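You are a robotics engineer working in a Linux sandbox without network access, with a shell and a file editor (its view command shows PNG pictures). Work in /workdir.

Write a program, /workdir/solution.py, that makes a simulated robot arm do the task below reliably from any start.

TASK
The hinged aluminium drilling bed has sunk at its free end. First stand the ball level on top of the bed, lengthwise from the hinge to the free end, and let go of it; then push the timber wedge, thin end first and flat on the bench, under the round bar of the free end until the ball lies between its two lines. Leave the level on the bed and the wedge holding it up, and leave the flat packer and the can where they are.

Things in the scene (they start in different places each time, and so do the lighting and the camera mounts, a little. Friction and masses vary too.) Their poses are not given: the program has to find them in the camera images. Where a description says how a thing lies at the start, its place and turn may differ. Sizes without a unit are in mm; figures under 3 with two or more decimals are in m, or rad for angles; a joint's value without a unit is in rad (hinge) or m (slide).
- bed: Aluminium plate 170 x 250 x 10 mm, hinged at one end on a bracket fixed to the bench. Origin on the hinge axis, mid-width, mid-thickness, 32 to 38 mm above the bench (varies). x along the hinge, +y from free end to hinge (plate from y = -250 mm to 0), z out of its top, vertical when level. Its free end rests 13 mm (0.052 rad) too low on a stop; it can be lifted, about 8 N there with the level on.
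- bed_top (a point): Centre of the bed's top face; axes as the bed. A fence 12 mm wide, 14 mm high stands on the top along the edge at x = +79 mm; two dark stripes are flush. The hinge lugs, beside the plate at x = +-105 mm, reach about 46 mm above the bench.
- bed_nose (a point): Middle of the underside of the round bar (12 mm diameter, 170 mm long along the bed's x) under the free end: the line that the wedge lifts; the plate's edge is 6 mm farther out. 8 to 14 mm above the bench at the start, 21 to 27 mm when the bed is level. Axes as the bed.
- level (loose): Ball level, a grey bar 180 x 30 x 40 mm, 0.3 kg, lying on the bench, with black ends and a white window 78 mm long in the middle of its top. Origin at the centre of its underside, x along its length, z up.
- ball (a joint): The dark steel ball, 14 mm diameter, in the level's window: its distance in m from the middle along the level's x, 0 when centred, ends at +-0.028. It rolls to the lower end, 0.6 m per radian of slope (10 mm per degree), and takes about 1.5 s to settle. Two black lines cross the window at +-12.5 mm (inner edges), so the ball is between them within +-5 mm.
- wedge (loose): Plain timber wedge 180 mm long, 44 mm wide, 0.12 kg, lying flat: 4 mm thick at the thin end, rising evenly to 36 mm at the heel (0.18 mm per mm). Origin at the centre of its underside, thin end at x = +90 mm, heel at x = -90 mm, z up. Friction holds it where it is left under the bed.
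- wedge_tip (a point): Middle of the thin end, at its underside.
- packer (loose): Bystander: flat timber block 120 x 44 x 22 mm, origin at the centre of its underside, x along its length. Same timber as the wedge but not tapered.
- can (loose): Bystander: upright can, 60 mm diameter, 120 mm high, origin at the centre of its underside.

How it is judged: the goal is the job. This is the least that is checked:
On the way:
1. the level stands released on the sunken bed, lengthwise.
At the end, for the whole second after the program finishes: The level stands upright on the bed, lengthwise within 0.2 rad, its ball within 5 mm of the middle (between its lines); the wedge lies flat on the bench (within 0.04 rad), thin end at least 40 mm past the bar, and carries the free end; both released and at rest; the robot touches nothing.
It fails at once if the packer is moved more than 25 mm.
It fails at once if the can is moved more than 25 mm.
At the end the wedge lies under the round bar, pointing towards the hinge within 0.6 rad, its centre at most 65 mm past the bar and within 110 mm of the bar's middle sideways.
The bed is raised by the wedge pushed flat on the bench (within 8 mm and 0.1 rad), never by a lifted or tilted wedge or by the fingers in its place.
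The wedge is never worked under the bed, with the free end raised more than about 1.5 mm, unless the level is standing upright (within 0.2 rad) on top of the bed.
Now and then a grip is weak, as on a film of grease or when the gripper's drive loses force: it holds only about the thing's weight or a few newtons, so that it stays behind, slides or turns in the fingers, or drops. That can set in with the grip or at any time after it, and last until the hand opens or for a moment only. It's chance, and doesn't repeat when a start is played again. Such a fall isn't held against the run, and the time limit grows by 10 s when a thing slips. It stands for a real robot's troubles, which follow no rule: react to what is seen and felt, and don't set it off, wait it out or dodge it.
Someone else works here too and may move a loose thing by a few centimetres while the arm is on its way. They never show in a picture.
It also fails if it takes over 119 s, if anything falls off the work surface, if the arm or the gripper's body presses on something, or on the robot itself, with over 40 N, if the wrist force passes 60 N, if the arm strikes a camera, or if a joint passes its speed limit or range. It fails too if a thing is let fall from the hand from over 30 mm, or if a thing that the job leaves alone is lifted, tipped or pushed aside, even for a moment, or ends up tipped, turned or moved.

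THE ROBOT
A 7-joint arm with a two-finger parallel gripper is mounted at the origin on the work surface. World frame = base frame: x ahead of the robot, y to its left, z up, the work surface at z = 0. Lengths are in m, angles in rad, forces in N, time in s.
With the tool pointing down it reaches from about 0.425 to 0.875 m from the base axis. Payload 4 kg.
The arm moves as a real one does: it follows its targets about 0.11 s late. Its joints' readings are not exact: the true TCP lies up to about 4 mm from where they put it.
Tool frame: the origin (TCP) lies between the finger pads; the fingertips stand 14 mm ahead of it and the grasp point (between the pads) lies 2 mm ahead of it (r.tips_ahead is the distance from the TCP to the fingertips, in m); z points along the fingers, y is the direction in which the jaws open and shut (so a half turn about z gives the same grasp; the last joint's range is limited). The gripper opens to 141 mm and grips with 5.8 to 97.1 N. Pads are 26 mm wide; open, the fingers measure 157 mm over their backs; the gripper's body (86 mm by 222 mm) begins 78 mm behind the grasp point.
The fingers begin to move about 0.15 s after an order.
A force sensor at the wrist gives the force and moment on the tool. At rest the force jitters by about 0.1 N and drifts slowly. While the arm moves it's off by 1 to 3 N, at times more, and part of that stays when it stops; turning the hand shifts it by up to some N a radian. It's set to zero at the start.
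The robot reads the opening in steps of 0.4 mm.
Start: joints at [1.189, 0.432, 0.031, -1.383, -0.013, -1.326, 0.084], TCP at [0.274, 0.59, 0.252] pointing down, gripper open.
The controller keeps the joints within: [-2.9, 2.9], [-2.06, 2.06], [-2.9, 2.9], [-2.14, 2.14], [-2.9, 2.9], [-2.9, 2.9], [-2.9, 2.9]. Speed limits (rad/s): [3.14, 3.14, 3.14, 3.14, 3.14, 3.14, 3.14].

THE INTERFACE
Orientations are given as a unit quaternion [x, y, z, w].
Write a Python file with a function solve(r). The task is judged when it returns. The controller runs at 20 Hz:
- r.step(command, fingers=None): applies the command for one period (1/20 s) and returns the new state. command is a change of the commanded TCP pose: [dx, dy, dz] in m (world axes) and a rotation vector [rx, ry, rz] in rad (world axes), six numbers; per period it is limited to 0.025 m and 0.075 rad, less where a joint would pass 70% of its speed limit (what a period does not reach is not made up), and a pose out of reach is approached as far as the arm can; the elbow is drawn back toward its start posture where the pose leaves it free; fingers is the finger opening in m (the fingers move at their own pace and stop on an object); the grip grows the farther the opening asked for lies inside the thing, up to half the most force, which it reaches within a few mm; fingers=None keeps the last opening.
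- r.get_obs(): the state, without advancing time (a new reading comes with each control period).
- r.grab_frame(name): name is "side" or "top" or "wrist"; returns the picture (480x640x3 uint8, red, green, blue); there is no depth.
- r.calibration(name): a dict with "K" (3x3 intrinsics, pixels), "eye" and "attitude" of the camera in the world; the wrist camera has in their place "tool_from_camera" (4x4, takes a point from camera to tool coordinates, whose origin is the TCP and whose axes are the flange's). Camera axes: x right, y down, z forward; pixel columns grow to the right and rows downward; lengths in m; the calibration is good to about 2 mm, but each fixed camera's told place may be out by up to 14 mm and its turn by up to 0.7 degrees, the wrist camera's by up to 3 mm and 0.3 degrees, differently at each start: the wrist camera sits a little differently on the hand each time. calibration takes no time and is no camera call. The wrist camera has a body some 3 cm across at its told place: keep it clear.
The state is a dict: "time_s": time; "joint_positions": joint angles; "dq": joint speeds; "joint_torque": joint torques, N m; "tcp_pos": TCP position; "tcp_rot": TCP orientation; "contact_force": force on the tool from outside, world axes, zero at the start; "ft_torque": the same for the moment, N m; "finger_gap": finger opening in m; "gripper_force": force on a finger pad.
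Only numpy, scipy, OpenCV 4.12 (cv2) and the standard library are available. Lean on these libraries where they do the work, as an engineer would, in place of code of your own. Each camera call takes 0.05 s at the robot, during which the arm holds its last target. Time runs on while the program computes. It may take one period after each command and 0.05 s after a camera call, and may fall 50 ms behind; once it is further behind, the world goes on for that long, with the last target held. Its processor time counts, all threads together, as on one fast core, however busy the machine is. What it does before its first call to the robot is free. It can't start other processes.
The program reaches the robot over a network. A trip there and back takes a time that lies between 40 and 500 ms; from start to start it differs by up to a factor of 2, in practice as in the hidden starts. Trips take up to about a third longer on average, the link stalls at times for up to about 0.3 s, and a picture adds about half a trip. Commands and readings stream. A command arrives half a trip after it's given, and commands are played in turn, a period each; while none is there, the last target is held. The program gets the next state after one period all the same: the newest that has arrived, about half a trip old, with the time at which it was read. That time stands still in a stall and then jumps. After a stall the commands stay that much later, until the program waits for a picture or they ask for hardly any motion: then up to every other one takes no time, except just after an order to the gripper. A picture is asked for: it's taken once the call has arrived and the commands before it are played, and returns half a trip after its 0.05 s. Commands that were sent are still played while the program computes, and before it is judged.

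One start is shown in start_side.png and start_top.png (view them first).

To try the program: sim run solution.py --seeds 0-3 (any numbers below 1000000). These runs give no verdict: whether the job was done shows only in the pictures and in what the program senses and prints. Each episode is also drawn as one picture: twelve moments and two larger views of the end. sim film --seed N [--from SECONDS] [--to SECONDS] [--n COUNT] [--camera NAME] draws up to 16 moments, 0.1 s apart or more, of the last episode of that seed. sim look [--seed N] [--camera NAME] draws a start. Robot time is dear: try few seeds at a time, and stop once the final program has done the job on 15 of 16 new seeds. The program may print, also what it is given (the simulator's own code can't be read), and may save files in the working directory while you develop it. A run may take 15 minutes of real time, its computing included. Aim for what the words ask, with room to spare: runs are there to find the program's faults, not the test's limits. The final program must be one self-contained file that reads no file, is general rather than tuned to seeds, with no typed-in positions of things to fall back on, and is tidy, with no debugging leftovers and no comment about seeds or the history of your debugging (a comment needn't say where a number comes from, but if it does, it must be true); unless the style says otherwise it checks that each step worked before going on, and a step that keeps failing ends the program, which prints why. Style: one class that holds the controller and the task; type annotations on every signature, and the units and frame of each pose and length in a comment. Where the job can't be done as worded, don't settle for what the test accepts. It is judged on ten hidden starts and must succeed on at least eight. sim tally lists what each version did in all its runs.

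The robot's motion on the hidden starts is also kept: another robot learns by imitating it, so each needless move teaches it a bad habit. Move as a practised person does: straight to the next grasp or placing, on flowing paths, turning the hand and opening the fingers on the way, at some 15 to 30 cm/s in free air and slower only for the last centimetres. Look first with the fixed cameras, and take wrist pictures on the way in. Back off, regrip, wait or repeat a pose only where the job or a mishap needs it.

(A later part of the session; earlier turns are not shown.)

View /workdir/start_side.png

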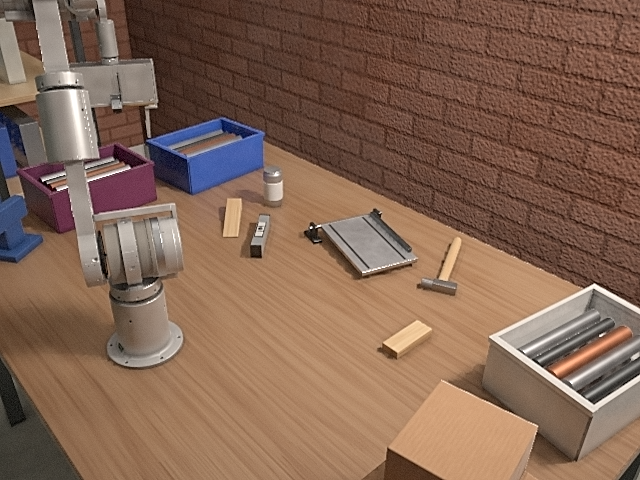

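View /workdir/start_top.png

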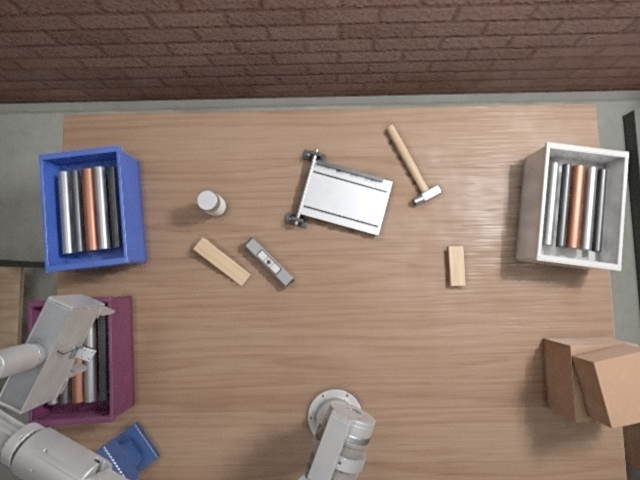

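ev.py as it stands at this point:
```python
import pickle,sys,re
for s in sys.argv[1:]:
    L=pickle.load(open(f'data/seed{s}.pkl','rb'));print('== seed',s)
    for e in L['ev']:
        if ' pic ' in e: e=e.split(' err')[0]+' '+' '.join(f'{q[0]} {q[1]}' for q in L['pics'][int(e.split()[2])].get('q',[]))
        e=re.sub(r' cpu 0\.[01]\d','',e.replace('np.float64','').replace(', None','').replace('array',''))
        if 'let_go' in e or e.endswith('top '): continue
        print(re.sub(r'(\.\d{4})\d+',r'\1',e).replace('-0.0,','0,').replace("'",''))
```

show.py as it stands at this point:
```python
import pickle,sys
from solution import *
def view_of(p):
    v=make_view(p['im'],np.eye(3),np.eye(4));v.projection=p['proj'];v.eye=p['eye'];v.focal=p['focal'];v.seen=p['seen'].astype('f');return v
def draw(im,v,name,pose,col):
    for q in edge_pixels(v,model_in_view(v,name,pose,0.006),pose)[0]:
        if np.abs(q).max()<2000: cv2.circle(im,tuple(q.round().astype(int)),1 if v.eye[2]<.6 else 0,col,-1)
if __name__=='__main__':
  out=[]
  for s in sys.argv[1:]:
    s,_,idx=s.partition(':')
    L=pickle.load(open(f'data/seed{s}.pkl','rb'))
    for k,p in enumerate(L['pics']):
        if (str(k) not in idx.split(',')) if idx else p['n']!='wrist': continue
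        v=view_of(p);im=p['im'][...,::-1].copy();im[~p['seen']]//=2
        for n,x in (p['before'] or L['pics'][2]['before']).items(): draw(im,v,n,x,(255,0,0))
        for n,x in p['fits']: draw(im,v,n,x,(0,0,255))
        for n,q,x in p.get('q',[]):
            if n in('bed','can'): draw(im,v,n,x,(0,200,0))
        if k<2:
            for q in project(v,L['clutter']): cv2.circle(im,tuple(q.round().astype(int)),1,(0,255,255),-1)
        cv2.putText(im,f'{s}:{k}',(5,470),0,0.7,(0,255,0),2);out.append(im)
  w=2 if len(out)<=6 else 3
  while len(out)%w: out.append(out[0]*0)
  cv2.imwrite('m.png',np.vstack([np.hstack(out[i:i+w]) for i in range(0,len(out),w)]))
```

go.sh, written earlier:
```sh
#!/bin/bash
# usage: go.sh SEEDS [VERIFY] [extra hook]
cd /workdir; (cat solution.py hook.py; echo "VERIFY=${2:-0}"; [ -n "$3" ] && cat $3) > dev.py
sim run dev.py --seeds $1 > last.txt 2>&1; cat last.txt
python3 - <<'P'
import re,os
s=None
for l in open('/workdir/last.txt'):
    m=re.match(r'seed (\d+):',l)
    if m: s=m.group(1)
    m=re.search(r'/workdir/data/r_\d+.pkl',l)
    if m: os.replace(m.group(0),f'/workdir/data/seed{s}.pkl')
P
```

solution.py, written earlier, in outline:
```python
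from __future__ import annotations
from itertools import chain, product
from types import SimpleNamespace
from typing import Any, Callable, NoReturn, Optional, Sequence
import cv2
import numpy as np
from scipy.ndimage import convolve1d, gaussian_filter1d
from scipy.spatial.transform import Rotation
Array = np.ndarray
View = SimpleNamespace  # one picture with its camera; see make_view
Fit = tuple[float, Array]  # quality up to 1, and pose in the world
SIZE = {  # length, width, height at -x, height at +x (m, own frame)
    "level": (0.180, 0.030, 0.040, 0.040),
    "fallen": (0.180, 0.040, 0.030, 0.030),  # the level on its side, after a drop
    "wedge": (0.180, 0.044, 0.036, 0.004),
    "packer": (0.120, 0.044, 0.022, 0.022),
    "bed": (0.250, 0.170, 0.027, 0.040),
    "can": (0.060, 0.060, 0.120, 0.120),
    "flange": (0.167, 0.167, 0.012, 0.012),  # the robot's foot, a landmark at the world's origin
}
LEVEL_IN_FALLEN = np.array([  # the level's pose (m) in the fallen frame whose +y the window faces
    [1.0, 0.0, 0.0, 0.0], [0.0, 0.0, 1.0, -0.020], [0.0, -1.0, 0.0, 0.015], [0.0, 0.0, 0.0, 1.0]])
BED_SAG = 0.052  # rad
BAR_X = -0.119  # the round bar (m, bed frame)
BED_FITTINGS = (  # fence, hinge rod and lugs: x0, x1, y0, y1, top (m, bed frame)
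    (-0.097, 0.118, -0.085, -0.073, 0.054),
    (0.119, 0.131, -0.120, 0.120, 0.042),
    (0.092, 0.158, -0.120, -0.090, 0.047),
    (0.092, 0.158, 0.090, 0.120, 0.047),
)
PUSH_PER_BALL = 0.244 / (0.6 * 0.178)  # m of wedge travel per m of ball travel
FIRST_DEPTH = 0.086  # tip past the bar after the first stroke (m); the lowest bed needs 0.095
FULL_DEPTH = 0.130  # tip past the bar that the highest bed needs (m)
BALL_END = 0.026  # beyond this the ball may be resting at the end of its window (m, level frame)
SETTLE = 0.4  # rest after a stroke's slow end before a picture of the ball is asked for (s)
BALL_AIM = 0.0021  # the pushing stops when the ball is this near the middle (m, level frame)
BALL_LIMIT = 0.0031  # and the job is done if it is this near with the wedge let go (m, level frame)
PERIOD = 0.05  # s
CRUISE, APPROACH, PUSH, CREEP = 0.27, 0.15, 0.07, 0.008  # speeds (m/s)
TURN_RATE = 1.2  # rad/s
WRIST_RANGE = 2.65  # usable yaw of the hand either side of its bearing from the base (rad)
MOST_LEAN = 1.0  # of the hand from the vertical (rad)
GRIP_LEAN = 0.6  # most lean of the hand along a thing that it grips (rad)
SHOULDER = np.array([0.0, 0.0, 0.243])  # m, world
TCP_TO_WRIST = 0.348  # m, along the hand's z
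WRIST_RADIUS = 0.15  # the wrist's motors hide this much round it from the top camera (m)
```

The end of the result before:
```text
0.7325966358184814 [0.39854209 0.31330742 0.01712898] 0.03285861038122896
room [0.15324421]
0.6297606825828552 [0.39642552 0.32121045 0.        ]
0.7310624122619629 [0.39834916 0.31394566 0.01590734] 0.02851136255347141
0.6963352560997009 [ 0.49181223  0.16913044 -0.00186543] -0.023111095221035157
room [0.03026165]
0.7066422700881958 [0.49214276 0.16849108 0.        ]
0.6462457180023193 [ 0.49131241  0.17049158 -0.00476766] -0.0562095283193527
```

```bash
cd /workdir && python3 - <<'E'
import pickle,numpy as np,glob,os
from solution import *
L=pickle.load(open('/workdir/data/seed16.pkl','rb'))
for s in L['steps']:
    if 44.2<s['time_s']<46: print(round(s['time_s'],2),np.round(s['cmd'],4),np.round(s['tcp_pos'],4))
print([e for e in L['ev'] if ' pic ' in e])
p=L['pics'][11];print(p['obs']['time_s'],p['obs']['tcp_pos'],p['obs']['dq'])
for f in sorted(glob.glob('data/seed*.pkl'),key=os.path.getmtime)[-10:]:
    L=pickle.load(open(f,'rb'));print(f,[(round(float(np.abs(p['obs']['dq']).max()),3),e.split('err')[1]) for p,e in zip(L['pics'],[e for e in L['ev'] if ' pic ' in e]) if p['n']=='wrist'][:5])
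E
```

```text
44.23 [ 0.4137  0.2168  0.2217 -0.7746  0.15  ] [0.4082 0.2223 0.1566]
44.27 [ 0.4141  0.2164  0.2249 -0.7746  0.15  ] [0.4092 0.2215 0.1646]
44.32 [ 0.4142  0.2163  0.2266 -0.7746  0.15  ] [0.4106 0.2203 0.1766]
44.37 [ 0.4143  0.2162  0.2272 -0.7746  0.15  ] [0.412  0.2191 0.188 ]
44.4 [ 0.4143  0.2162  0.2274 -0.7746  0.15  ] [0.4129 0.2184 0.1951]
44.45 [ 0.4143  0.2162  0.2274 -0.7746  0.15  ] [0.414  0.2174 0.2046]
45.17 [ 0.4143  0.2162  0.2273 -0.7746  0.15  ] [0.4156 0.2144 0.2277]
45.23 [ 0.4144  0.2163  0.2269 -0.7745  0.1499] [0.4157 0.2144 0.2277]
45.29 [ 0.4147  0.2166  0.226  -0.7744  0.1497] [0.4157 0.2144 0.2277]
45.31 [ 0.4152  0.2171  0.2243 -0.7742  0.1493] [0.4157 0.2144 0.2278]
45.36 [ 0.4159  0.218   0.2215 -0.7738  0.1487] [0.4157 0.2144 0.2278]
45.44 [ 0.417   0.2193  0.2175 -0.7733  0.1478] [0.4157 0.2144 0.2278]
45.49 [ 0.4183  0.2208  0.2125 -0.7727  0.1466] [0.4157 0.2144 0.2278]
45.56 [ 0.4198  0.2227  0.2067 -0.7719  0.1453] [0.4157 0.2144 0.2278]
45.58 [ 0.4215  0.2247  0.2003 -0.7711  0.1439] [0.4157 0.2144 0.2278]
45.62 [ 0.4233  0.2268  0.1936 -0.7703  0.1424] [0.4161 0.2146 0.2277]
45.71 [ 0.4251  0.2289  0.1869 -0.7694  0.1408] [0.4186 0.2162 0.226 ]
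45.76 [ 0.4269  0.2311  0.1801 -0.7685  0.1393] [0.4202 0.2174 0.2229]
45.8 [ 0.4287  0.2332  0.1734 -0.7677  0.1378] [0.4212 0.2182 0.2189]
45.85 [ 0.4305  0.2353  0.1666 -0.7668  0.1363] [0.4224 0.2193 0.2132]
45.91 [ 0.4323  0.2374  0.1599 -0.7659  0.1347] [0.4241 0.2211 0.2055]
45.95 [ 0.4341  0.2396  0.1531 -0.7651  0.1332] [0.4253 0.2225 0.1997]
['  0.31 pic 0 top err [0.  0.1 0.1]', '  0.64 pic 1 side err [0.  0.  0.1]', '  3.76 pic 2 wrist err [ 1.8 -2.5  2. ]', '  9.09 pic 3 wrist err [ 1.2 -1.4  0.4]', ' 10.58 pic 4 wrist err [ 0.8 -1.9 -0.2]', ' 13.30 pic 5 wrist err [ 3.2 -1.4  2. ]', ' 26.52 pic 6 wrist err [ 1.8 -2.   0.1]', ' 31.84 pic 7 wrist err [0.9 0.1 1.2]', ' 37.67 pic 8 wrist err [ 3.1 -4.5  1.6]', ' 38.15 pic 9 top err [ 1.4 -2.1  0.4]', ' 43.42 pic 10 wrist err [ 0.3 -0.8  1.1]', ' 44.98 pic 11 wrist err [ 1.2 -1.7  0. ]', ' 51.55 pic 12 wrist err [ 2.4  0.5 -1. ]']
44.9833 [0.41550104 0.21443036 0.22740291] [-0.00183546 -0.00350685  0.00059994  0.00072138 -0.00022804  0.00045308
  0.00037952]
data/seed11.pkl [(0.007, ' [ 1.5 -2.   0.7]'), (0.008, ' [ 1.1 -0.7  0.4]'), (0.058, ' [-0.7 -1.3  0.6]'), (0.014, ' [ 1.1 -0.2  2. ]'), (0.008, ' [ 2.6 -3.5  0.4]')]
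data/seed8.pkl [(0.015, ' [0.7 2.3 2. ]'), (0.052, ' [ 0.5 -3.6  1.1]'), (0.008, ' [ 1.4 -0.7  0.3]'), (0.015, ' [ 2.1 -0.3  1.3]'), (0.004, ' [ 0.9 -0.7  0.8]')]
data/seed12.pkl [(0.011, ' [ 1.6 -2.   1.6]'), (0.014, ' [-0.2 -0.9  0.6]'), (0.018, ' [ 0.4 -1.   2.4]'), (0.011, ' [ 1.7 -1.5  0.6]'), (0.007, ' [ 1.1 -1.3  2. ]')]
data/seed0.pkl [(0.005, ' [ 1.5 -1.6  0.7]'), (0.061, ' [-0.6 -1.5  1. ]'), (0.02, ' [-0.3  0.2  2. ]'), (0.016, ' [ 1.4 -1.5  0.1]'), (0.025, ' [ 0.5 -3.5  0.2]')]
data/seed10.pkl [(0.037, ' [-0.3  4.3  1.6]'), (0.037, ' [ 0.1 -2.1  1.6]'), (0.019, ' [-0.5 -0.1  1.2]'), (0.012, ' [ 1.7 -1.4  0.4]'), (0.024, ' [ 1.3  0.8 -0.4]')]
data/seed13.pkl [(0.007, ' [ 1.2 -1.2  0.8]'), (0.008, ' [ 1.3 -1.1  1.1]'), (0.007, ' [ 1.4 -1.1  2.2]'), (0.013, ' [ 2.4 -1.8  0.8]'), (0.003, ' [ 1.1 -1.3  0.5]')]
data/seed25.pkl [(0.011, ' [ 1.8 -2.5  1.7]'), (0.008, ' [ 0.6 -1.3  0.4]'), (0.008, ' [ 1.3 -1.6  1.1]'), (0.003, ' [ 1.5 -1.8  0.8]'), (0.026, ' [ 1.8 -1.6  1. ]')]
data/seed15.pkl [(0.021, ' [ 1.7 -1.3  0.4]'), (0.019, ' [ 0.1 -3.1  1.9]'), (0.029, ' [0.4 0.7 2.3]'), (0.003, ' [ 1.4 -1.5  0.4]'), (0.005, ' [ 0.9 -2.4 -0.1]')]
data/seed17.pkl [(0.02, ' [-0.   1.4  1. ]'), (0.014, ' [ 1.   0.5 -0. ]'), (0.007, ' [ 0.7 -2.4 -0.2]'), (0.055, ' [-0.5 -2.4  0.3]'), (0.018, ' [-0.5 -1.4  1.3]')]
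data/seed16.pkl [(0.013, ' [ 1.8 -2.5  2. ]'), (0.004, ' [ 1.2 -1.4  0.4]'), (0.005, ' [ 0.8 -1.9 -0.2]'), (0.023, ' [ 3.2 -1.4  2. ]'), (0.03, ' [ 1.8 -2.   0.1]')]
```

```bash
cd /workdir && ./go.sh 16,18,19 0 hook_drop.py; python3 ev.py 16 18 19 | grep -v "route\|plan_grasp\|shift_scene\|plan_lane"
```

```text
seed 16: ran (44.23 s, 1.22 s of it while the program computed)
  peaks (forces smoothed over 0.04 s; joint_speed as a share of its limit): {'wrist_N': 18.34, 'joint_speed': 0.43}; upsets: ['level was moved 20 mm at 2.5 s']
  printed:
    7.5 s, place_level: the level slipped out of the fingers
    22.8 s, wedge_bed: the grip on the wedge went weak
    23.0 s, free_hand: the wedge slipped out of the fingers
    Done after 42.8 s: the ball lies between its lines.
    /workdir/data/r_926261.pkl
seed 18: ran (43.76 s, 1.08 s of it while the program computed)
  peaks (forces smoothed over 0.04 s; joint_speed as a share of its limit): {'wrist_N': 24.32, 'joint_speed': 0.47}; upsets: ['level was moved 35 mm at 2.9 s']
  printed:
    8.2 s, place_level: the level slipped out of the fingers
    25.6 s, wedge_bed: the grip on the wedge went weak
    25.8 s, free_hand: the wedge slipped out of the fingers
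    29.8 s, wedge_bed: the grip on the wedge went weak
    Done after 42.3 s: the ball lies between its lines.
    /workdir/data/r_984973.pkl
seed 19: ran (46.09 s, 3.21 s of it while the program computed)
  peaks (forces smoothed over 0.04 s; joint_speed as a share of its limit): {'wrist_N': 6.35, 'joint_speed': 0.73}
  printed:
    7.4 s, place_level: the level slipped out of the fingers
    9.0 s, place_level: the level has rolled over
    29.0 s, place_level: the wrist camera does not show the level
    33.0 s, place_level: the wrist camera does not show the level
    36.9 s, place_level: the wrist camera does not show the level
    40.7 s, place_level: the wrist camera does not show the level
    44.6 s, place_level: the wrist camera does not show the level
    Giving up: place_level keeps failing, last because the wrist camera does not show the level.
    /workdir/data/r_688155.pkl
seed 16 drawn, picture: /workdir/pics/film_43_16.png
seed 18 drawn, picture: /workdir/pics/film_43_18.png
seed 19 drawn, picture: /workdir/pics/film_43_19.png
3 run
== seed 16
  0.64 pic 1 side bed 0.87 level 0.8 can 0.73 wedge 0.76 packer 0.69 wedge 0.76 wedge 0.78 wedge 0.7 wedge 0.38 flange 0.82
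  0.64 survey {bed: [604.6, -67.8, 0.0, 69.3, -0.0], level: [471.9, 223.4, 0.0, 97.2, -0.0], can: [610.1, 324.4, 0.0, -0.1, -0.0], wedge: [480.4, 433.2, 0.0, 161.6, -0.0], packer: [431.8, -415.2, 0.0, -12.4, -0.0]} cpu 2.14
  3.88 pic 2 wrist level 0.84
  3.88 sight (level, True, [488.9, 217.7, 0.0, 97.2, 0.0], moved, [-7.8, -16.2, 0.0, 0.0, -0.0], werr, 0.0) cpu 0.34
  5.83 grasp (0.0296, 48.5)
  6.58 INJECT level [502. 200. 105.]
  9.16 pic 3 wrist level 0.44 fallen 0.39
  9.16 sight (level, True, [520.0, 140.2, 0.0, 88.8, 0.0], moved, [30.1, 43.3, 0.0, 3.4, -0.0], werr, 2.1) cpu 0.20
 11.18 grasp (0.0304, 47.2)
 13.45 pic 4 wrist level 0.61 bed 0.83
 13.45 sight_load ([-19.0, 0.0, -26.5, 0.0, -0.0], [7.3, 0.0, -22.2, 0.0, -0.0], 0.003)
 15.12 touch_down (z-goal, -0.1, (0.003,), ([-0.1, -4.9,  4.4]), bedz, (0.8))
 18.87 pic 5 wrist wedge 0.72 wedge 0.6
 18.87 sight (wedge, True, [474.3, 437.8, 0.0, 160.9, 0.0], moved, [3.0, 7.5, 0.0, -0.7, -0.0], werr, 2.1)
 19.27 pic 6 top ball 0.75
 19.27 read_level (-27.25)
 21.23 grasp (0.0438, 48.4)
 22.06 INJECT wedge [517. 331.  77.]
 24.21 pic 7 wrist wedge 0.24 wedge 0.25
 24.21 sight (wedge, False, [435.1, 267.9, 0.0, 137.5, 0.0], moved, [0, 0.0, 0.0, 0.0, -0.0], werr, 2.1)
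 25.71 pic 8 wrist wedge 0.65 wedge 0.65 wedge 0.65 can 0.5
 25.71 sight (wedge, True, [441.2, 328.8, 0, 140.9, -0.0], moved, [36.6, -49.1, 0, 3.4, -0.0], werr, 2.1) cpu 0.73
 28.73 grasp (0.0438, 48.5) cpu 0.49
 32.51 pic 9 wrist wedge 0.63
 32.51 sight_load ([-43.0, 0.0, -22.7, 180.0, 0.1], [-41.3, 0, -22.7, 180.0, 0.1], 0.002)
 33.83 touch_down (z-goal, 0.1, (0.002,), ([-0.3,  0.3,  6.2]), bedz, (0.8))
 35.59 grasp (0.0438, 48.5)
 38.51 slide (107.0, depth, 81.3, ([-3. , -8.1, 12.4]))
 39.04 pic 10 top ball 0.75
 39.04 read_level (-3.75) cpu 0.20
 40.40 slide (8.6, depth, 88.7, ([-2.5, -8.2, 12.5]))
 40.82 pic 11 top ball 0.76
 40.82 read_level (-1.0)
 42.77 pic 12 top ball 0.79
 42.77 read_level (-0.75)
== seed 18
  0.81 pic 1 side bed 0.84 level 0.78 can 0.8 wedge 0.57 packer 0.66 wedge 0.55 wedge 0.24 wedge 0.62 wedge 0.63 flange 0.76
  0.81 survey {bed: [516.4, -48.9, 0.0, 63.2, -0.0], level: [397.0, 255.2, 0.0, 153.3, -0.0], can: [618.3, 355.6, 0.0, -0.2, -0.0], wedge: [456.3, -361.1, 0.0, -16.3, -0.0], packer: [468.3, 397.1, 0.0, 13.0, -0.0]} cpu 2.29
  4.03 pic 2 wrist level 0.87
  4.03 sight (level, True, [430.7, 272.2, 0.0, 153.3, 0.0], moved, [-22.5, -30.3, 0.0, 0.0, -0.0], werr, 0.0) cpu 0.20
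  6.06 grasp (0.0296, 48.5)
  7.11 INJECT level [453. 187. 111.]
 10.04 pic 3 wrist level 0.16 fallen 0.33
 10.04 sight (level, False, [482.5, 78.7, 0.0, 97.3, 0.0], moved, [0, 0.0, 0.0, 0.0, -0.0], werr, 0.0) cpu 0.22
 11.68 pic 4 wrist level 0.48 level 0.46 level 0.66 fallen 0.52 fallen 0.26 fallen 0.33
 11.68 sight (level, True, [441.0, 174.4, 28.5, 129.0, 15.5], moved, [100.1, 29.1, 28.5, 31.8, 15.5], werr, 0.0) cpu 0.95
 14.38 grasp (0.0296, 45.0)
 17.01 pic 5 wrist level 0.52 bed 0.83
 17.01 sight_load ([2.0, 0.0, -26.0, 0.0, -0.1], [-1.6, 0.0, -27.0, 0.0, -0.1], 0.003)
 18.23 touch_down (z-goal, 2.4, (0.003,), ([-2.2, -0.7, 10.5]), bedz, (0.1))
 21.24 pic 6 wrist wedge 0.63 wedge 0.46
 21.24 sight (wedge, True, [462.5, -365.1, 0.0, -16.2, 0.0], moved, [4.4, 1.0, 0.0, 0.1, -0.0], werr, 0.0)
 21.73 pic 7 top ball 0.76
 21.73 read_level (-26.25)
 23.59 grasp (0.0438, 48.5)
 24.84 INJECT wedge [ 384. -327.   54.]
 27.31 pic 8 wrist wedge 0.64 wedge 0.41
 27.31 sight (wedge, True, [424.8, -275.2, 0.0, 48.0, 0.0], moved, [-8.7, -14.8, 0.0, -13.6, -0.0], werr, 0.0)
 29.25 grasp (0.0438, 48.6)
 32.19 pic 9 wrist wedge 0.58 wedge 0.41
 32.19 sight (wedge, True, [428.7, -274.3, 0.0, 47.4, 0.0], moved, [1.1, -1.0, 0.0, -0.9, -0.0], werr, 0.0)
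 32.60 pic 10 top ball 0.77
 32.60 read_level (-26.25)
 34.45 grasp (0.0438, 48.6)
 37.43 slide (114.0, depth, 84.4, ([-4.8, -6.9, 10.5]))
 37.97 pic 11 top ball 0.76
 37.97 read_level (-8.75)
 39.55 slide (20.0, depth, 103.4, ([-5.3, -7.2, 11.1]))
 40.06 pic 12 top ball 0.74
 40.06 read_level (-0.5) cpu 0.20
 42.26 pic 13 top ball 0.75
 42.26 read_level (-0.75)
== seed 19
  0.71 pic 1 side bed 0.87 level 0.78 can 0.76 wedge 0.58 packer 0.67 wedge 0.58 wedge 0.22 wedge 0.66 wedge 0.6 flange 0.81
  0.71 survey {bed: [627.9, -7.5, 0.0, 63.2, -0.0], level: [430.9, 221.7, 0.0, 162.8, -0.0], can: [557.8, 369.6, 0.0, 0.1, -0.0], wedge: [548.6, -261.3, 0.0, -23.5, -0.0], packer: [447.3, 418.4, 0.0, -16.6, -0.0]} cpu 2.17
  3.73 pic 2 wrist level 0.86
  3.73 sight (level, True, [433.5, 219.8, 0.0, 161.7, 0.0], moved, [-3.1, 1.0, 0.0, -1.0, -0.0], werr, 1.4) cpu 0.39
  5.75 grasp (0.0296, 48.5)
  6.52 INJECT level [447. 205. 105.]
  8.96 pic 3 wrist level 0.18 fallen 0.59
 11.17 pic 4 wrist level 0.22 fallen 0.71 ball 0.28
 11.17 sight (fallen, True, [460.3, 120.0, 0.0, 176.6, 0.0], moved, [-2.8, 5.3, 0.0, -0.1, -0.0], werr, 1.4) cpu 0.23
 11.17 plan_stand [[0, 1.0, 0, 0.46], [0, 0, -1.0, 0.12], [-1.0, 0.0, 0.0, 0.09]]
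 14.28 grasp (0.0396, 45.4) cpu 0.34
 21.80 touch_down (z-goal, -2.1, (0.005,), ([ 0.5, -1. ,  5.2]), bedz, (0.0))
 26.66 pic 5 wrist level 0.23 fallen 0.39
 26.66 sight (level, False, [440.3, 105.0, 90.0, -90.0, 90.0], moved, [0.0, 0.0, 0.0, 0.0, -0.0], werr, 1.4) cpu 0.30
 28.41 pic 6 wrist level 0.21 level 0.2 level 0.19 fallen 0.33 fallen 0.31 fallen 0.28
 28.41 sight (level, False, [440.3, 105.0, 90.0, -90.0, 90.0], moved, [0.0, 0.0, 0.0, 0.0, -0.0], werr, 1.4) cpu 0.86
 29.00 pic 7 top level 0.53
 30.67 pic 8 wrist level 0.27 fallen 0.38
 30.67 sight (level, False, [440.3, 105.0, 90.0, -90.0, 90.0], moved, [0.0, 0.0, 0.0, 0.0, -0.0], werr, 1.4) cpu 0.43
 32.28 pic 9 wrist level 0.17 level 0.15 level 0.17 fallen 0.28 fallen 0.28 fallen 0.29
 32.28 sight (level, False, [440.3, 105.0, 90.0, -90.0, 90.0], moved, [0.0, 0.0, 0.0, 0.0, -0.0], werr, 1.4) cpu 1.01
 32.96 pic 10 top level 0.53
 34.58 pic 11 wrist level 0.23 fallen 0.36
 34.58 sight (level, False, [440.3, 105.0, 90.0, -90.0, 90.0], moved, [0.0, 0.0, 0.0, 0.0, -0.0], werr, 1.4) cpu 0.22
 36.27 pic 12 wrist level 0.2 level 0.1 level 0.18 fallen 0.27 fallen 0.27 fallen 0.28
 36.27 sight (level, False, [440.3, 105.0, 90.0, -90.0, 90.0], moved, [0.0, 0.0, 0.0, 0.0, -0.0], werr, 1.4) cpu 0.95
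 36.86 pic 13 top level 0.53
 38.52 pic 14 wrist level 0.21 fallen 0.38
 38.52 sight (level, False, [440.3, 105.0, 90.0, -90.0, 90.0], moved, [0.0, 0.0, 0.0, 0.0, -0.0], werr, 1.4) cpu 0.39
 40.13 pic 15 wrist level 0.21 level 0.15 level 0.16 fallen 0.28 fallen 0.28 fallen 0.31
 40.13 sight (level, False, [440.3, 105.0, 90.0, -90.0, 90.0], moved, [0.0, 0.0, 0.0, 0.0, -0.0], werr, 1.4) cpu 0.95
 40.73 pic 16 top level 0.54
 42.33 pic 17 wrist level 0.27 fallen 0.4
 42.33 sight (level, False, [440.3, 105.0, 90.0, -90.0, 90.0], moved, [0.0, 0.0, 0.0, 0.0, -0.0], werr, 1.4) cpu 0.23
 43.97 pic 18 wrist level 0.2 level 0.15 level 0.17 fallen 0.27 fallen 0.27 fallen 0.26
 43.97 sight (level, False, [440.3, 105.0, 90.0, -90.0, 90.0], moved, [0.0, 0.0, 0.0, 0.0, -0.0], werr, 1.4) cpu 0.71
 44.57 pic 19 top level 0.53
```

```bash
cd /workdir && python3 show.py 19:3,4,5,6 16:3,4
```

View /workdir/m.png

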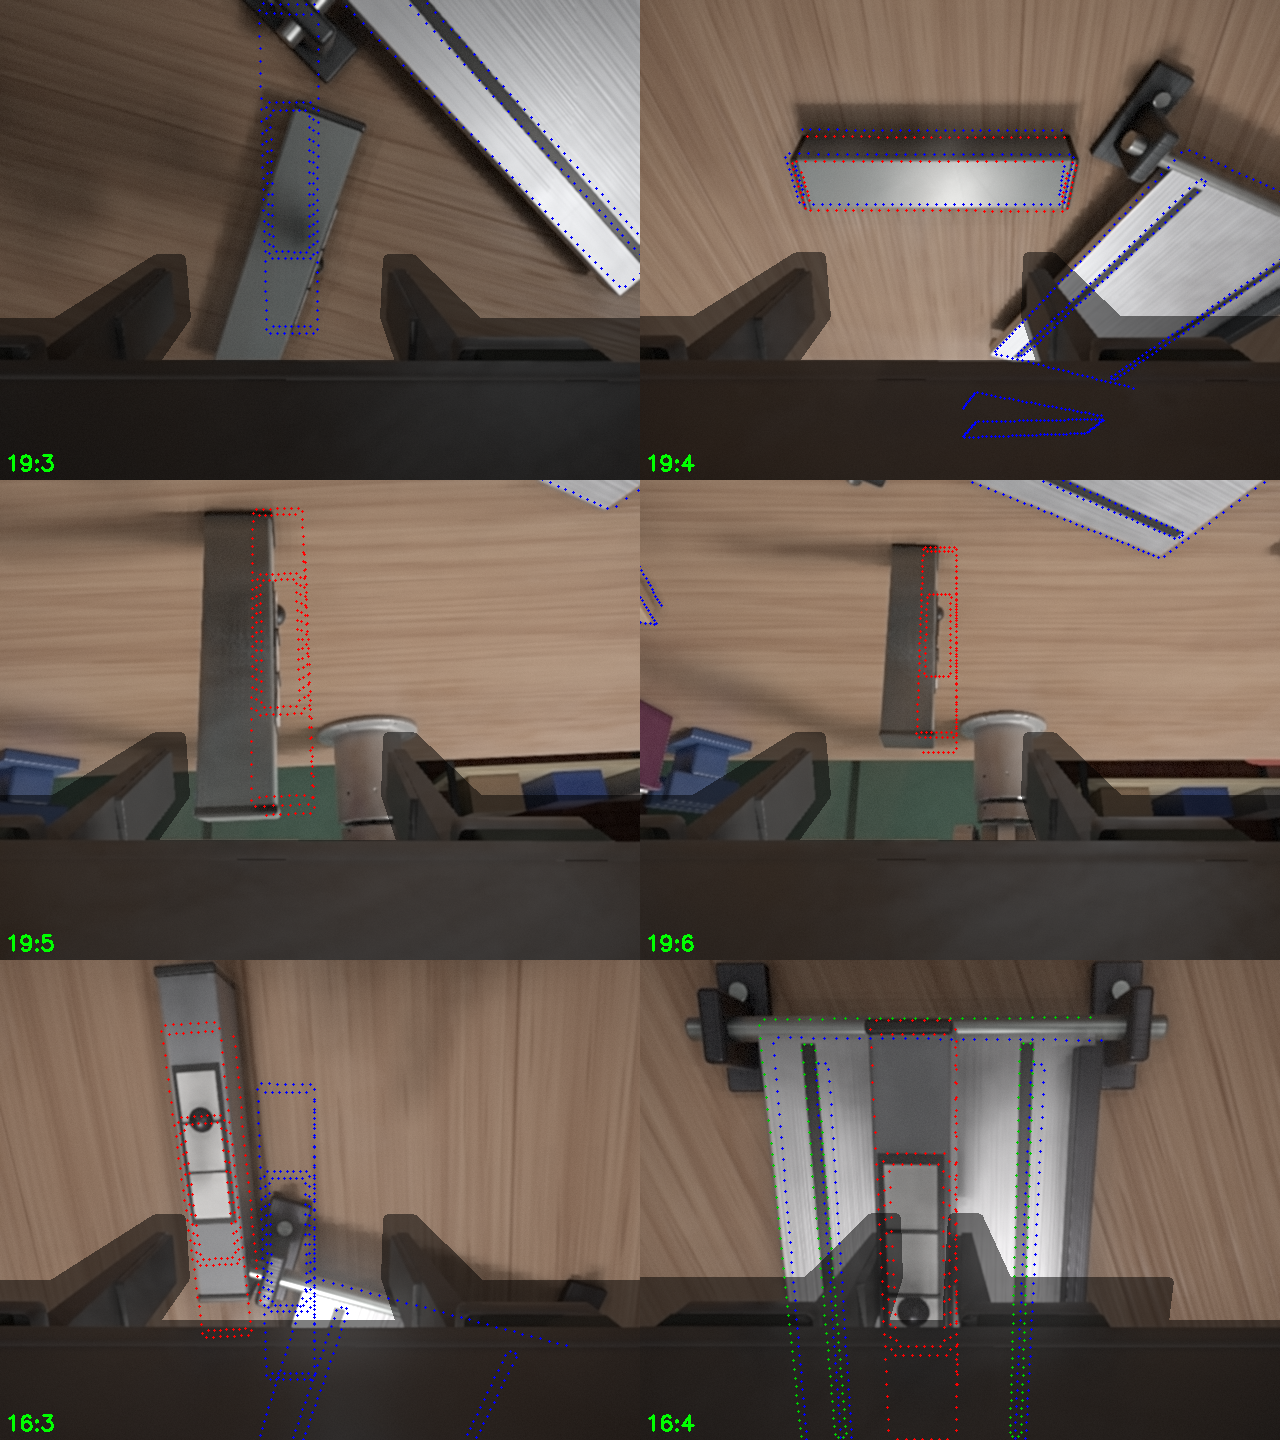

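```bash
cd /workdir && python3 - <<'E'
import pickle,numpy as np
L=pickle.load(open('/workdir/data/seed19.pkl','rb'))
from solution import *
for s in L['steps']:
    if 11<s['time_s']<27 and round(s['time_s']*20)%6==0: print(round(s['time_s'],2),s['phase'],np.round(s['cmd'],3),np.round(state_of(pose_from_quat(s['tcp_pos'],s['tcp_rot'])@HAND_FROM_TOOL),3),np.round(s['joint_positions'],2))
E
python3 ev.py 19 | head -24
```

```text
11.43 grasp [0.459 0.143 0.142 1.512 0.5  ] [0.46  0.141 0.143 1.515 0.501] [ 0.67  0.41 -0.01 -1.85 -0.39 -1.25 -0.66]
11.71 grasp [0.461 0.141 0.135 1.383 0.508] [0.46  0.141 0.143 1.515 0.502] [ 0.67  0.41 -0.01 -1.85 -0.39 -1.25 -0.66]
12.32 grasp [0.471 0.13  0.098 0.685 0.553] [0.464 0.135 0.127 1.225 0.523] [ 0.64  0.51 -0.06 -1.74 -0.29 -1.33 -0.51]
12.62 grasp [0.477 0.125 0.079 0.33  0.575] [0.469 0.132 0.109 0.889 0.543] [ 0.58  0.6  -0.09 -1.63 -0.16 -1.42 -0.34]
12.91 grasp [0.479 0.12  0.059 0.013 0.595] [0.474 0.127 0.09  0.539 0.565] [ 0.49  0.68 -0.12 -1.54 -0.02 -1.48 -0.16]
13.18 grasp [ 0.466  0.12   0.035 -0.06   0.6  ] [0.479 0.122 0.073 0.223 0.585] [ 0.4   0.73 -0.14 -1.49  0.11 -1.51  0.01]
13.22 grasp [ 0.464  0.12   0.031 -0.06   0.6  ] [0.479 0.121 0.071 0.175 0.588] [ 0.39  0.74 -0.14 -1.49  0.13 -1.51  0.03]
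13.52 grasp [ 0.46   0.12   0.026 -0.06   0.6  ] [ 0.476  0.114  0.047 -0.05   0.6  ] [ 0.32  0.76 -0.14 -1.51  0.22 -1.48  0.14]
13.78 grasp [ 0.46   0.12   0.026 -0.06   0.6  ] [ 0.463  0.119  0.028 -0.06   0.604] [ 0.31  0.77 -0.12 -1.55  0.23 -1.43  0.16]
13.78 grasp [ 0.46   0.12   0.026 -0.06   0.6  ] [ 0.463  0.119  0.028 -0.06   0.604] [ 0.31  0.77 -0.11 -1.55  0.23 -1.43  0.16]
14.12 grasp [ 0.46   0.12   0.026 -0.06   0.6  ] [ 0.46   0.12   0.024 -0.056  0.606] [ 0.29  0.76 -0.09 -1.56  0.21 -1.42  0.17]
14.38  [ 0.46   0.12   0.026 -0.06   0.6  ] [ 0.461  0.118  0.025 -0.057  0.603] [ 0.28  0.76 -0.07 -1.57  0.2  -1.41  0.18]
14.42  [ 0.46   0.12   0.028 -0.06   0.6  ] [ 0.461  0.118  0.025 -0.058  0.602] [ 0.28  0.76 -0.06 -1.57  0.2  -1.41  0.18]
14.72  [ 0.46   0.12   0.065 -0.06   0.6  ] [ 0.462  0.118  0.026 -0.058  0.602] [ 0.26  0.75 -0.05 -1.57  0.19 -1.41  0.19]
15.0  [ 0.46   0.12   0.124 -0.06   0.6  ] [ 0.461  0.118  0.037 -0.059  0.602] [ 0.25  0.73 -0.03 -1.57  0.18 -1.43  0.2 ]
15.3  [0.461 0.119 0.164 0.011 0.532] [ 0.461  0.118  0.088 -0.059  0.602] [ 0.25  0.66 -0.02 -1.55  0.17 -1.51  0.22]
15.3  [0.461 0.118 0.166 0.044 0.5  ] [ 0.461  0.118  0.088 -0.059  0.602] [ 0.25  0.66 -0.02 -1.55  0.17 -1.51  0.22]
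15.3  [0.461 0.118 0.165 0.082 0.464] [ 0.461  0.118  0.088 -0.059  0.602] [ 0.25  0.66 -0.02 -1.55  0.17 -1.51  0.22]
15.3  [0.462 0.117 0.164 0.123 0.425] [ 0.461  0.118  0.088 -0.059  0.602] [ 0.25  0.66 -0.02 -1.55  0.17 -1.51  0.22]
15.3  [0.462 0.117 0.163 0.165 0.384] [ 0.461  0.118  0.088 -0.059  0.602] [ 0.25  0.66 -0.02 -1.55  0.17 -1.51  0.22]
15.92  [0.464 0.111 0.152 0.506 0.056] [0.464 0.115 0.166 0.039 0.502] [ 0.27  0.52 -0.   -1.55  0.11 -1.56  0.2 ]
16.18  [ 0.465  0.108  0.144  0.719 -0.148] [0.464 0.116 0.162 0.254 0.304] [ 0.33  0.39  0.   -1.7   0.02 -1.35  0.07]
16.22  [ 0.465  0.107  0.143  0.761 -0.189] [0.464 0.117 0.161 0.292 0.27 ] [ 0.33  0.37  0.   -1.73  0.01 -1.31  0.04]
16.52  [ 0.464  0.103  0.134  1.017 -0.435] [0.465 0.114 0.153 0.556 0.025] [ 0.34  0.22  0.   -1.93 -0.01 -1.01 -0.21]
16.77  [ 0.463  0.1    0.127  1.23  -0.64 ] [ 0.463  0.111  0.145  0.782 -0.181] [ 0.28  0.13 -0.01 -2.07  0.13 -0.79 -0.6 ]
16.81  [ 0.463  0.1    0.126  1.273 -0.681] [ 0.462  0.111  0.144  0.809 -0.207] [ 0.27  0.12 -0.01 -2.08  0.16 -0.77 -0.67]
17.12  [ 0.461  0.096  0.118  1.509 -0.907] [ 0.462  0.106  0.138  1.028 -0.414] [ 0.14  0.12 -0.08 -2.12  0.53 -0.73 -1.33]
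17.71 touch_down [ 0.46   0.095  0.102  1.571 -0.967] [ 0.459  0.089  0.119  1.422 -0.82 ] [-0.28  0.41 -0.03 -2.01  0.91 -1.16 -2.32]
18.0 touch_down [ 0.46   0.095  0.096  1.571 -0.967] [ 0.46   0.093  0.118  1.467 -0.878] [-0.31  0.45 -0.   -1.98  0.91 -1.22 -2.37]
18.32 touch_down [ 0.46   0.095  0.093  1.571 -0.967] [ 0.461  0.098  0.104  1.47  -0.885] [-0.31  0.49  0.   -1.98  0.93 -1.2  -2.4 ]
18.57 touch_down [ 0.46   0.095  0.093  1.571 -0.967] [ 0.461  0.093  0.098  1.457 -0.884] [-0.32  0.49  0.   -1.99  0.93 -1.19 -2.41]
18.88 touch_down [ 0.46   0.095  0.093  1.571 -0.967] [ 0.461  0.093  0.095  1.455 -0.884] [-0.32  0.5   0.   -1.99  0.93 -1.19 -2.41]
18.93 touch_down [ 0.46   0.095  0.092  1.571 -0.967] [ 0.461  0.093  0.095  1.455 -0.884] [-0.32  0.5   0.   -1.99  0.93 -1.19 -2.41]
19.18 touch_down [ 0.46   0.095  0.092  1.571 -0.967] [ 0.461  0.094  0.095  1.458 -0.884] [-0.32  0.5   0.   -1.99  0.93 -1.19 -2.41]
19.23 touch_down [ 0.46   0.095  0.092  1.571 -0.967] [ 0.461  0.094  0.095  1.458 -0.884] [-0.32  0.5   0.   -1.99  0.93 -1.19 -2.41]
19.48 touch_down [ 0.46   0.095  0.091  1.571 -0.967] [ 0.46   0.095  0.094  1.458 -0.884] [-0.32  0.5   0.   -1.99  0.93 -1.19 -2.41]
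19.82 touch_down [ 0.46   0.095  0.09   1.571 -0.967] [ 0.46   0.095  0.093  1.458 -0.884] [-0.32  0.5   0.   -1.99  0.93 -1.18 -2.41]
20.38 touch_down [ 0.46   0.095  0.089  1.571 -0.967] [ 0.46   0.095  0.092  1.458 -0.884] [-0.32  0.51  0.   -1.99  0.93 -1.18 -2.42]
20.71 touch_down [ 0.46   0.095  0.088  1.571 -0.967] [ 0.46   0.095  0.091  1.458 -0.884] [-0.32  0.51  0.   -1.99  0.93 -1.18 -2.42]
20.98 touch_down [ 0.46   0.095  0.087  1.571 -0.967] [ 0.461  0.095  0.09   1.458 -0.884] [-0.32  0.51  0.   -1.99  0.93 -1.18 -2.42]
21.02 touch_down [ 0.46   0.095  0.087  1.571 -0.967] [ 0.461  0.094  0.09   1.458 -0.884] [-0.32  0.51  0.   -1.99  0.93 -1.18 -2.42]
21.27 touch_down [ 0.46   0.095  0.087  1.571 -0.967] [ 0.46   0.095  0.09   1.458 -0.884] [-0.32  0.51  0.   -1.99  0.93 -1.18 -2.42]
21.31 touch_down [ 0.46   0.095  0.087  1.571 -0.967] [ 0.46   0.095  0.089  1.458 -0.884] [-0.32  0.51  0.   -1.99  0.93 -1.18 -2.42]
21.58 touch_down [ 0.46   0.095  0.086  1.571 -0.967] [ 0.461  0.095  0.089  1.458 -0.885] [-0.32  0.51  0.01 -1.99  0.93 -1.18 -2.42]
22.23 let_go [ 0.46   0.095  0.089  1.571 -0.967] [ 0.461  0.095  0.089  1.455 -0.886] [-0.32  0.51  0.01 -1.99  0.94 -1.18 -2.42]
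22.48  [ 0.46   0.093  0.09   1.571 -0.967] [ 0.461  0.095  0.089  1.451 -0.885] [-0.32  0.51  0.01 -1.99  0.94 -1.18 -2.42]
22.52  [ 0.46   0.091  0.091  1.571 -0.967] [ 0.461  0.095  0.089  1.452 -0.884] [-0.32  0.51  0.01 -1.99  0.93 -1.18 -2.42]
22.79  [ 0.46   0.057  0.115  1.571 -0.967] [ 0.46   0.095  0.091  1.457 -0.885] [-0.32  0.51  0.01 -1.99  0.93 -1.18 -2.42]
22.82  [ 0.46   0.049  0.12   1.571 -0.967] [ 0.459  0.095  0.091  1.458 -0.885] [-0.32  0.51  0.01 -1.99  0.93 -1.18 -2.42]
23.12  [ 0.46   0.011  0.146  1.571 -0.967] [ 0.46   0.068  0.11   1.462 -0.885] [-0.35  0.49 -0.01 -1.96  0.89 -1.25 -2.4 ]
23.41  [ 0.46  -0.012  0.162  1.571 -0.967] [ 0.46   0.024  0.14   1.46  -0.884] [-0.41  0.47 -0.03 -1.9   0.83 -1.34 -2.38]
23.68  [ 0.46  -0.011  0.162  1.563 -0.958] [ 0.46  -0.012  0.16   1.447 -0.881] [-0.47  0.45 -0.04 -1.85  0.8  -1.41 -2.36]
23.73  [ 0.46  -0.01   0.162  1.554 -0.946] [ 0.46  -0.016  0.162  1.444 -0.88 ] [-0.47  0.45 -0.04 -1.85  0.79 -1.41 -2.35]
23.98  [ 4.590e-01  1.000e-03  1.630e-01  1.421e+00 -7.820e-01] [ 0.461 -0.009  0.165  1.463 -0.882] [-0.48  0.45 -0.02 -1.84  0.78 -1.41 -2.35]
24.02  [ 0.458  0.005  0.163  1.384 -0.736] [ 0.462 -0.009  0.165  1.46  -0.876] [-0.48  0.44 -0.02 -1.85  0.78 -1.4  -2.34]
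24.27  [ 0.457  0.021  0.164  1.197 -0.506] [ 0.46  -0.007  0.165  1.363 -0.757] [-0.42  0.34 -0.04 -1.92  0.77 -1.27 -2.22]
24.3  [ 0.457  0.024  0.164  1.159 -0.46 ] [ 0.46  -0.005  0.165  1.35  -0.737] [-0.41  0.33 -0.04 -1.93  0.76 -1.25 -2.2 ]
24.61  [ 0.46   0.043  0.165  0.935 -0.183] [ 0.457  0.02   0.167  1.15  -0.462] [-0.15  0.14 -0.06 -2.03  0.57 -0.97 -1.69]
24.92  [0.465 0.06  0.166 0.711 0.094] [ 0.454  0.038  0.166  0.947 -0.212] [ 0.07  0.09 -0.01 -2.05  0.22 -0.89 -1.02]
25.18  [0.473 0.073 0.167 0.524 0.325] [0.458 0.053 0.169 0.76  0.017] [ 0.21  0.16  0.02 -1.96 -0.02 -1.03 -0.52]
25.21  [0.475 0.075 0.167 0.486 0.371] [0.459 0.055 0.169 0.735 0.048] [ 0.22  0.18  0.03 -1.94 -0.04 -1.06 -0.47]
25.48  [0.486 0.087 0.168 0.299 0.602] [0.468 0.069 0.17  0.547 0.283] [ 0.28  0.34  0.03 -1.76 -0.1  -1.31 -0.2 ]
25.52  [0.489 0.09  0.168 0.262 0.648] [0.47  0.071 0.17  0.517 0.321] [ 0.29  0.37  0.03 -1.73 -0.1  -1.35 -0.17]
25.77  [0.501 0.1   0.169 0.082 0.869] [0.481 0.084 0.171 0.322 0.559] [ 0.28  0.56  0.04 -1.51 -0.06 -1.63 -0.  ]
25.82  [0.503 0.102 0.169 0.055 0.903] [0.483 0.086 0.171 0.289 0.597] [ 0.27  0.59  0.04 -1.47 -0.05 -1.68  0.02]
26.07  [0.506 0.105 0.169 0.    0.97 ] [0.495 0.098 0.172 0.078 0.832] [ 0.22  0.78  0.05 -1.25  0.05 -1.94  0.16]
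26.12  [ 0.506  0.105  0.169 -0.     0.971] [0.497 0.099 0.172 0.047 0.867] [ 0.21  0.81  0.06 -1.22  0.07 -1.98  0.18]
26.99  [ 0.506  0.103  0.18  -0.077  1.01 ] [ 0.506  0.102  0.171 -0.078  1.012] [ 0.15  0.91  0.09 -1.11  0.14 -2.12  0.28]
== seed 19
  0.71 pic 1 side bed 0.87 level 0.78 can 0.76 wedge 0.58 packer 0.67 wedge 0.58 wedge 0.22 wedge 0.66 wedge 0.6 flange 0.81
  0.71 shift_scene [-13.7  -8.1  -0. ]
  0.71 survey {bed: [627.9, -7.5, 0.0, 63.2, -0.0], level: [430.9, 221.7, 0.0, 162.8, -0.0], can: [557.8, 369.6, 0.0, 0.1, -0.0], wedge: [548.6, -261.3, 0.0, -23.5, -0.0], packer: [447.3, 418.4, 0.0, -16.6, -0.0]} cpu 2.17
  0.71 plan_grasp (level, [0.0, 0.0, 26.0, 180.0, -0.0], 0.1)
  0.71 route (40, zmax, (0.252), room, 0.066)
  3.73 pic 2 wrist level 0.86
  3.73 sight (level, True, [433.5, 219.8, 0.0, 161.7, 0.0], moved, [-3.1, 1.0, 0.0, -1.0, -0.0], werr, 1.4) cpu 0.39
  3.73 shift_scene [ 2.6 -1.9  0. ]
  3.73 plan_grasp (level, [0.0, 0, 26.0, 180.0, -0.0], 0.1)
  3.73 route (24, zmax, (0.101), room, 0.035)
  5.75 grasp (0.0296, 48.5)
  5.75 route (43, zmax, (0.107), room, 0.022)
  6.52 INJECT level [447. 205. 105.]
  7.44 plan_grasp (level, [0, 0.0, 26.0, 180.0, -0.0], 0.1)
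  7.44 route (21, zmax, (0.101), room, 0.041)
  8.96 pic 3 wrist level 0.18 fallen 0.59
  8.96 route (33, zmax, (0.142), room, 0.06)
 11.17 pic 4 wrist level 0.22 fallen 0.71 ball 0.28
 11.17 sight (fallen, True, [460.3, 120.0, 0.0, 176.6, 0.0], moved, [-2.8, 5.3, 0.0, -0.1, -0.0], werr, 1.4) cpu 0.23
 11.17 plan_stand [[0, 1.0, 0, 0.46], [0, 0, -1.0, 0.12], [-1.0, 0.0, 0.0, 0.09]]
 11.17 plan_grasp (fallen, [0, 0.0, 25.6, 180.0, 34.4], 0.11) cpu 0.22
 11.17 route (42, zmax, (0.142), room, 0.035)
 14.28 grasp (0.0396, 45.4) cpu 0.34
```

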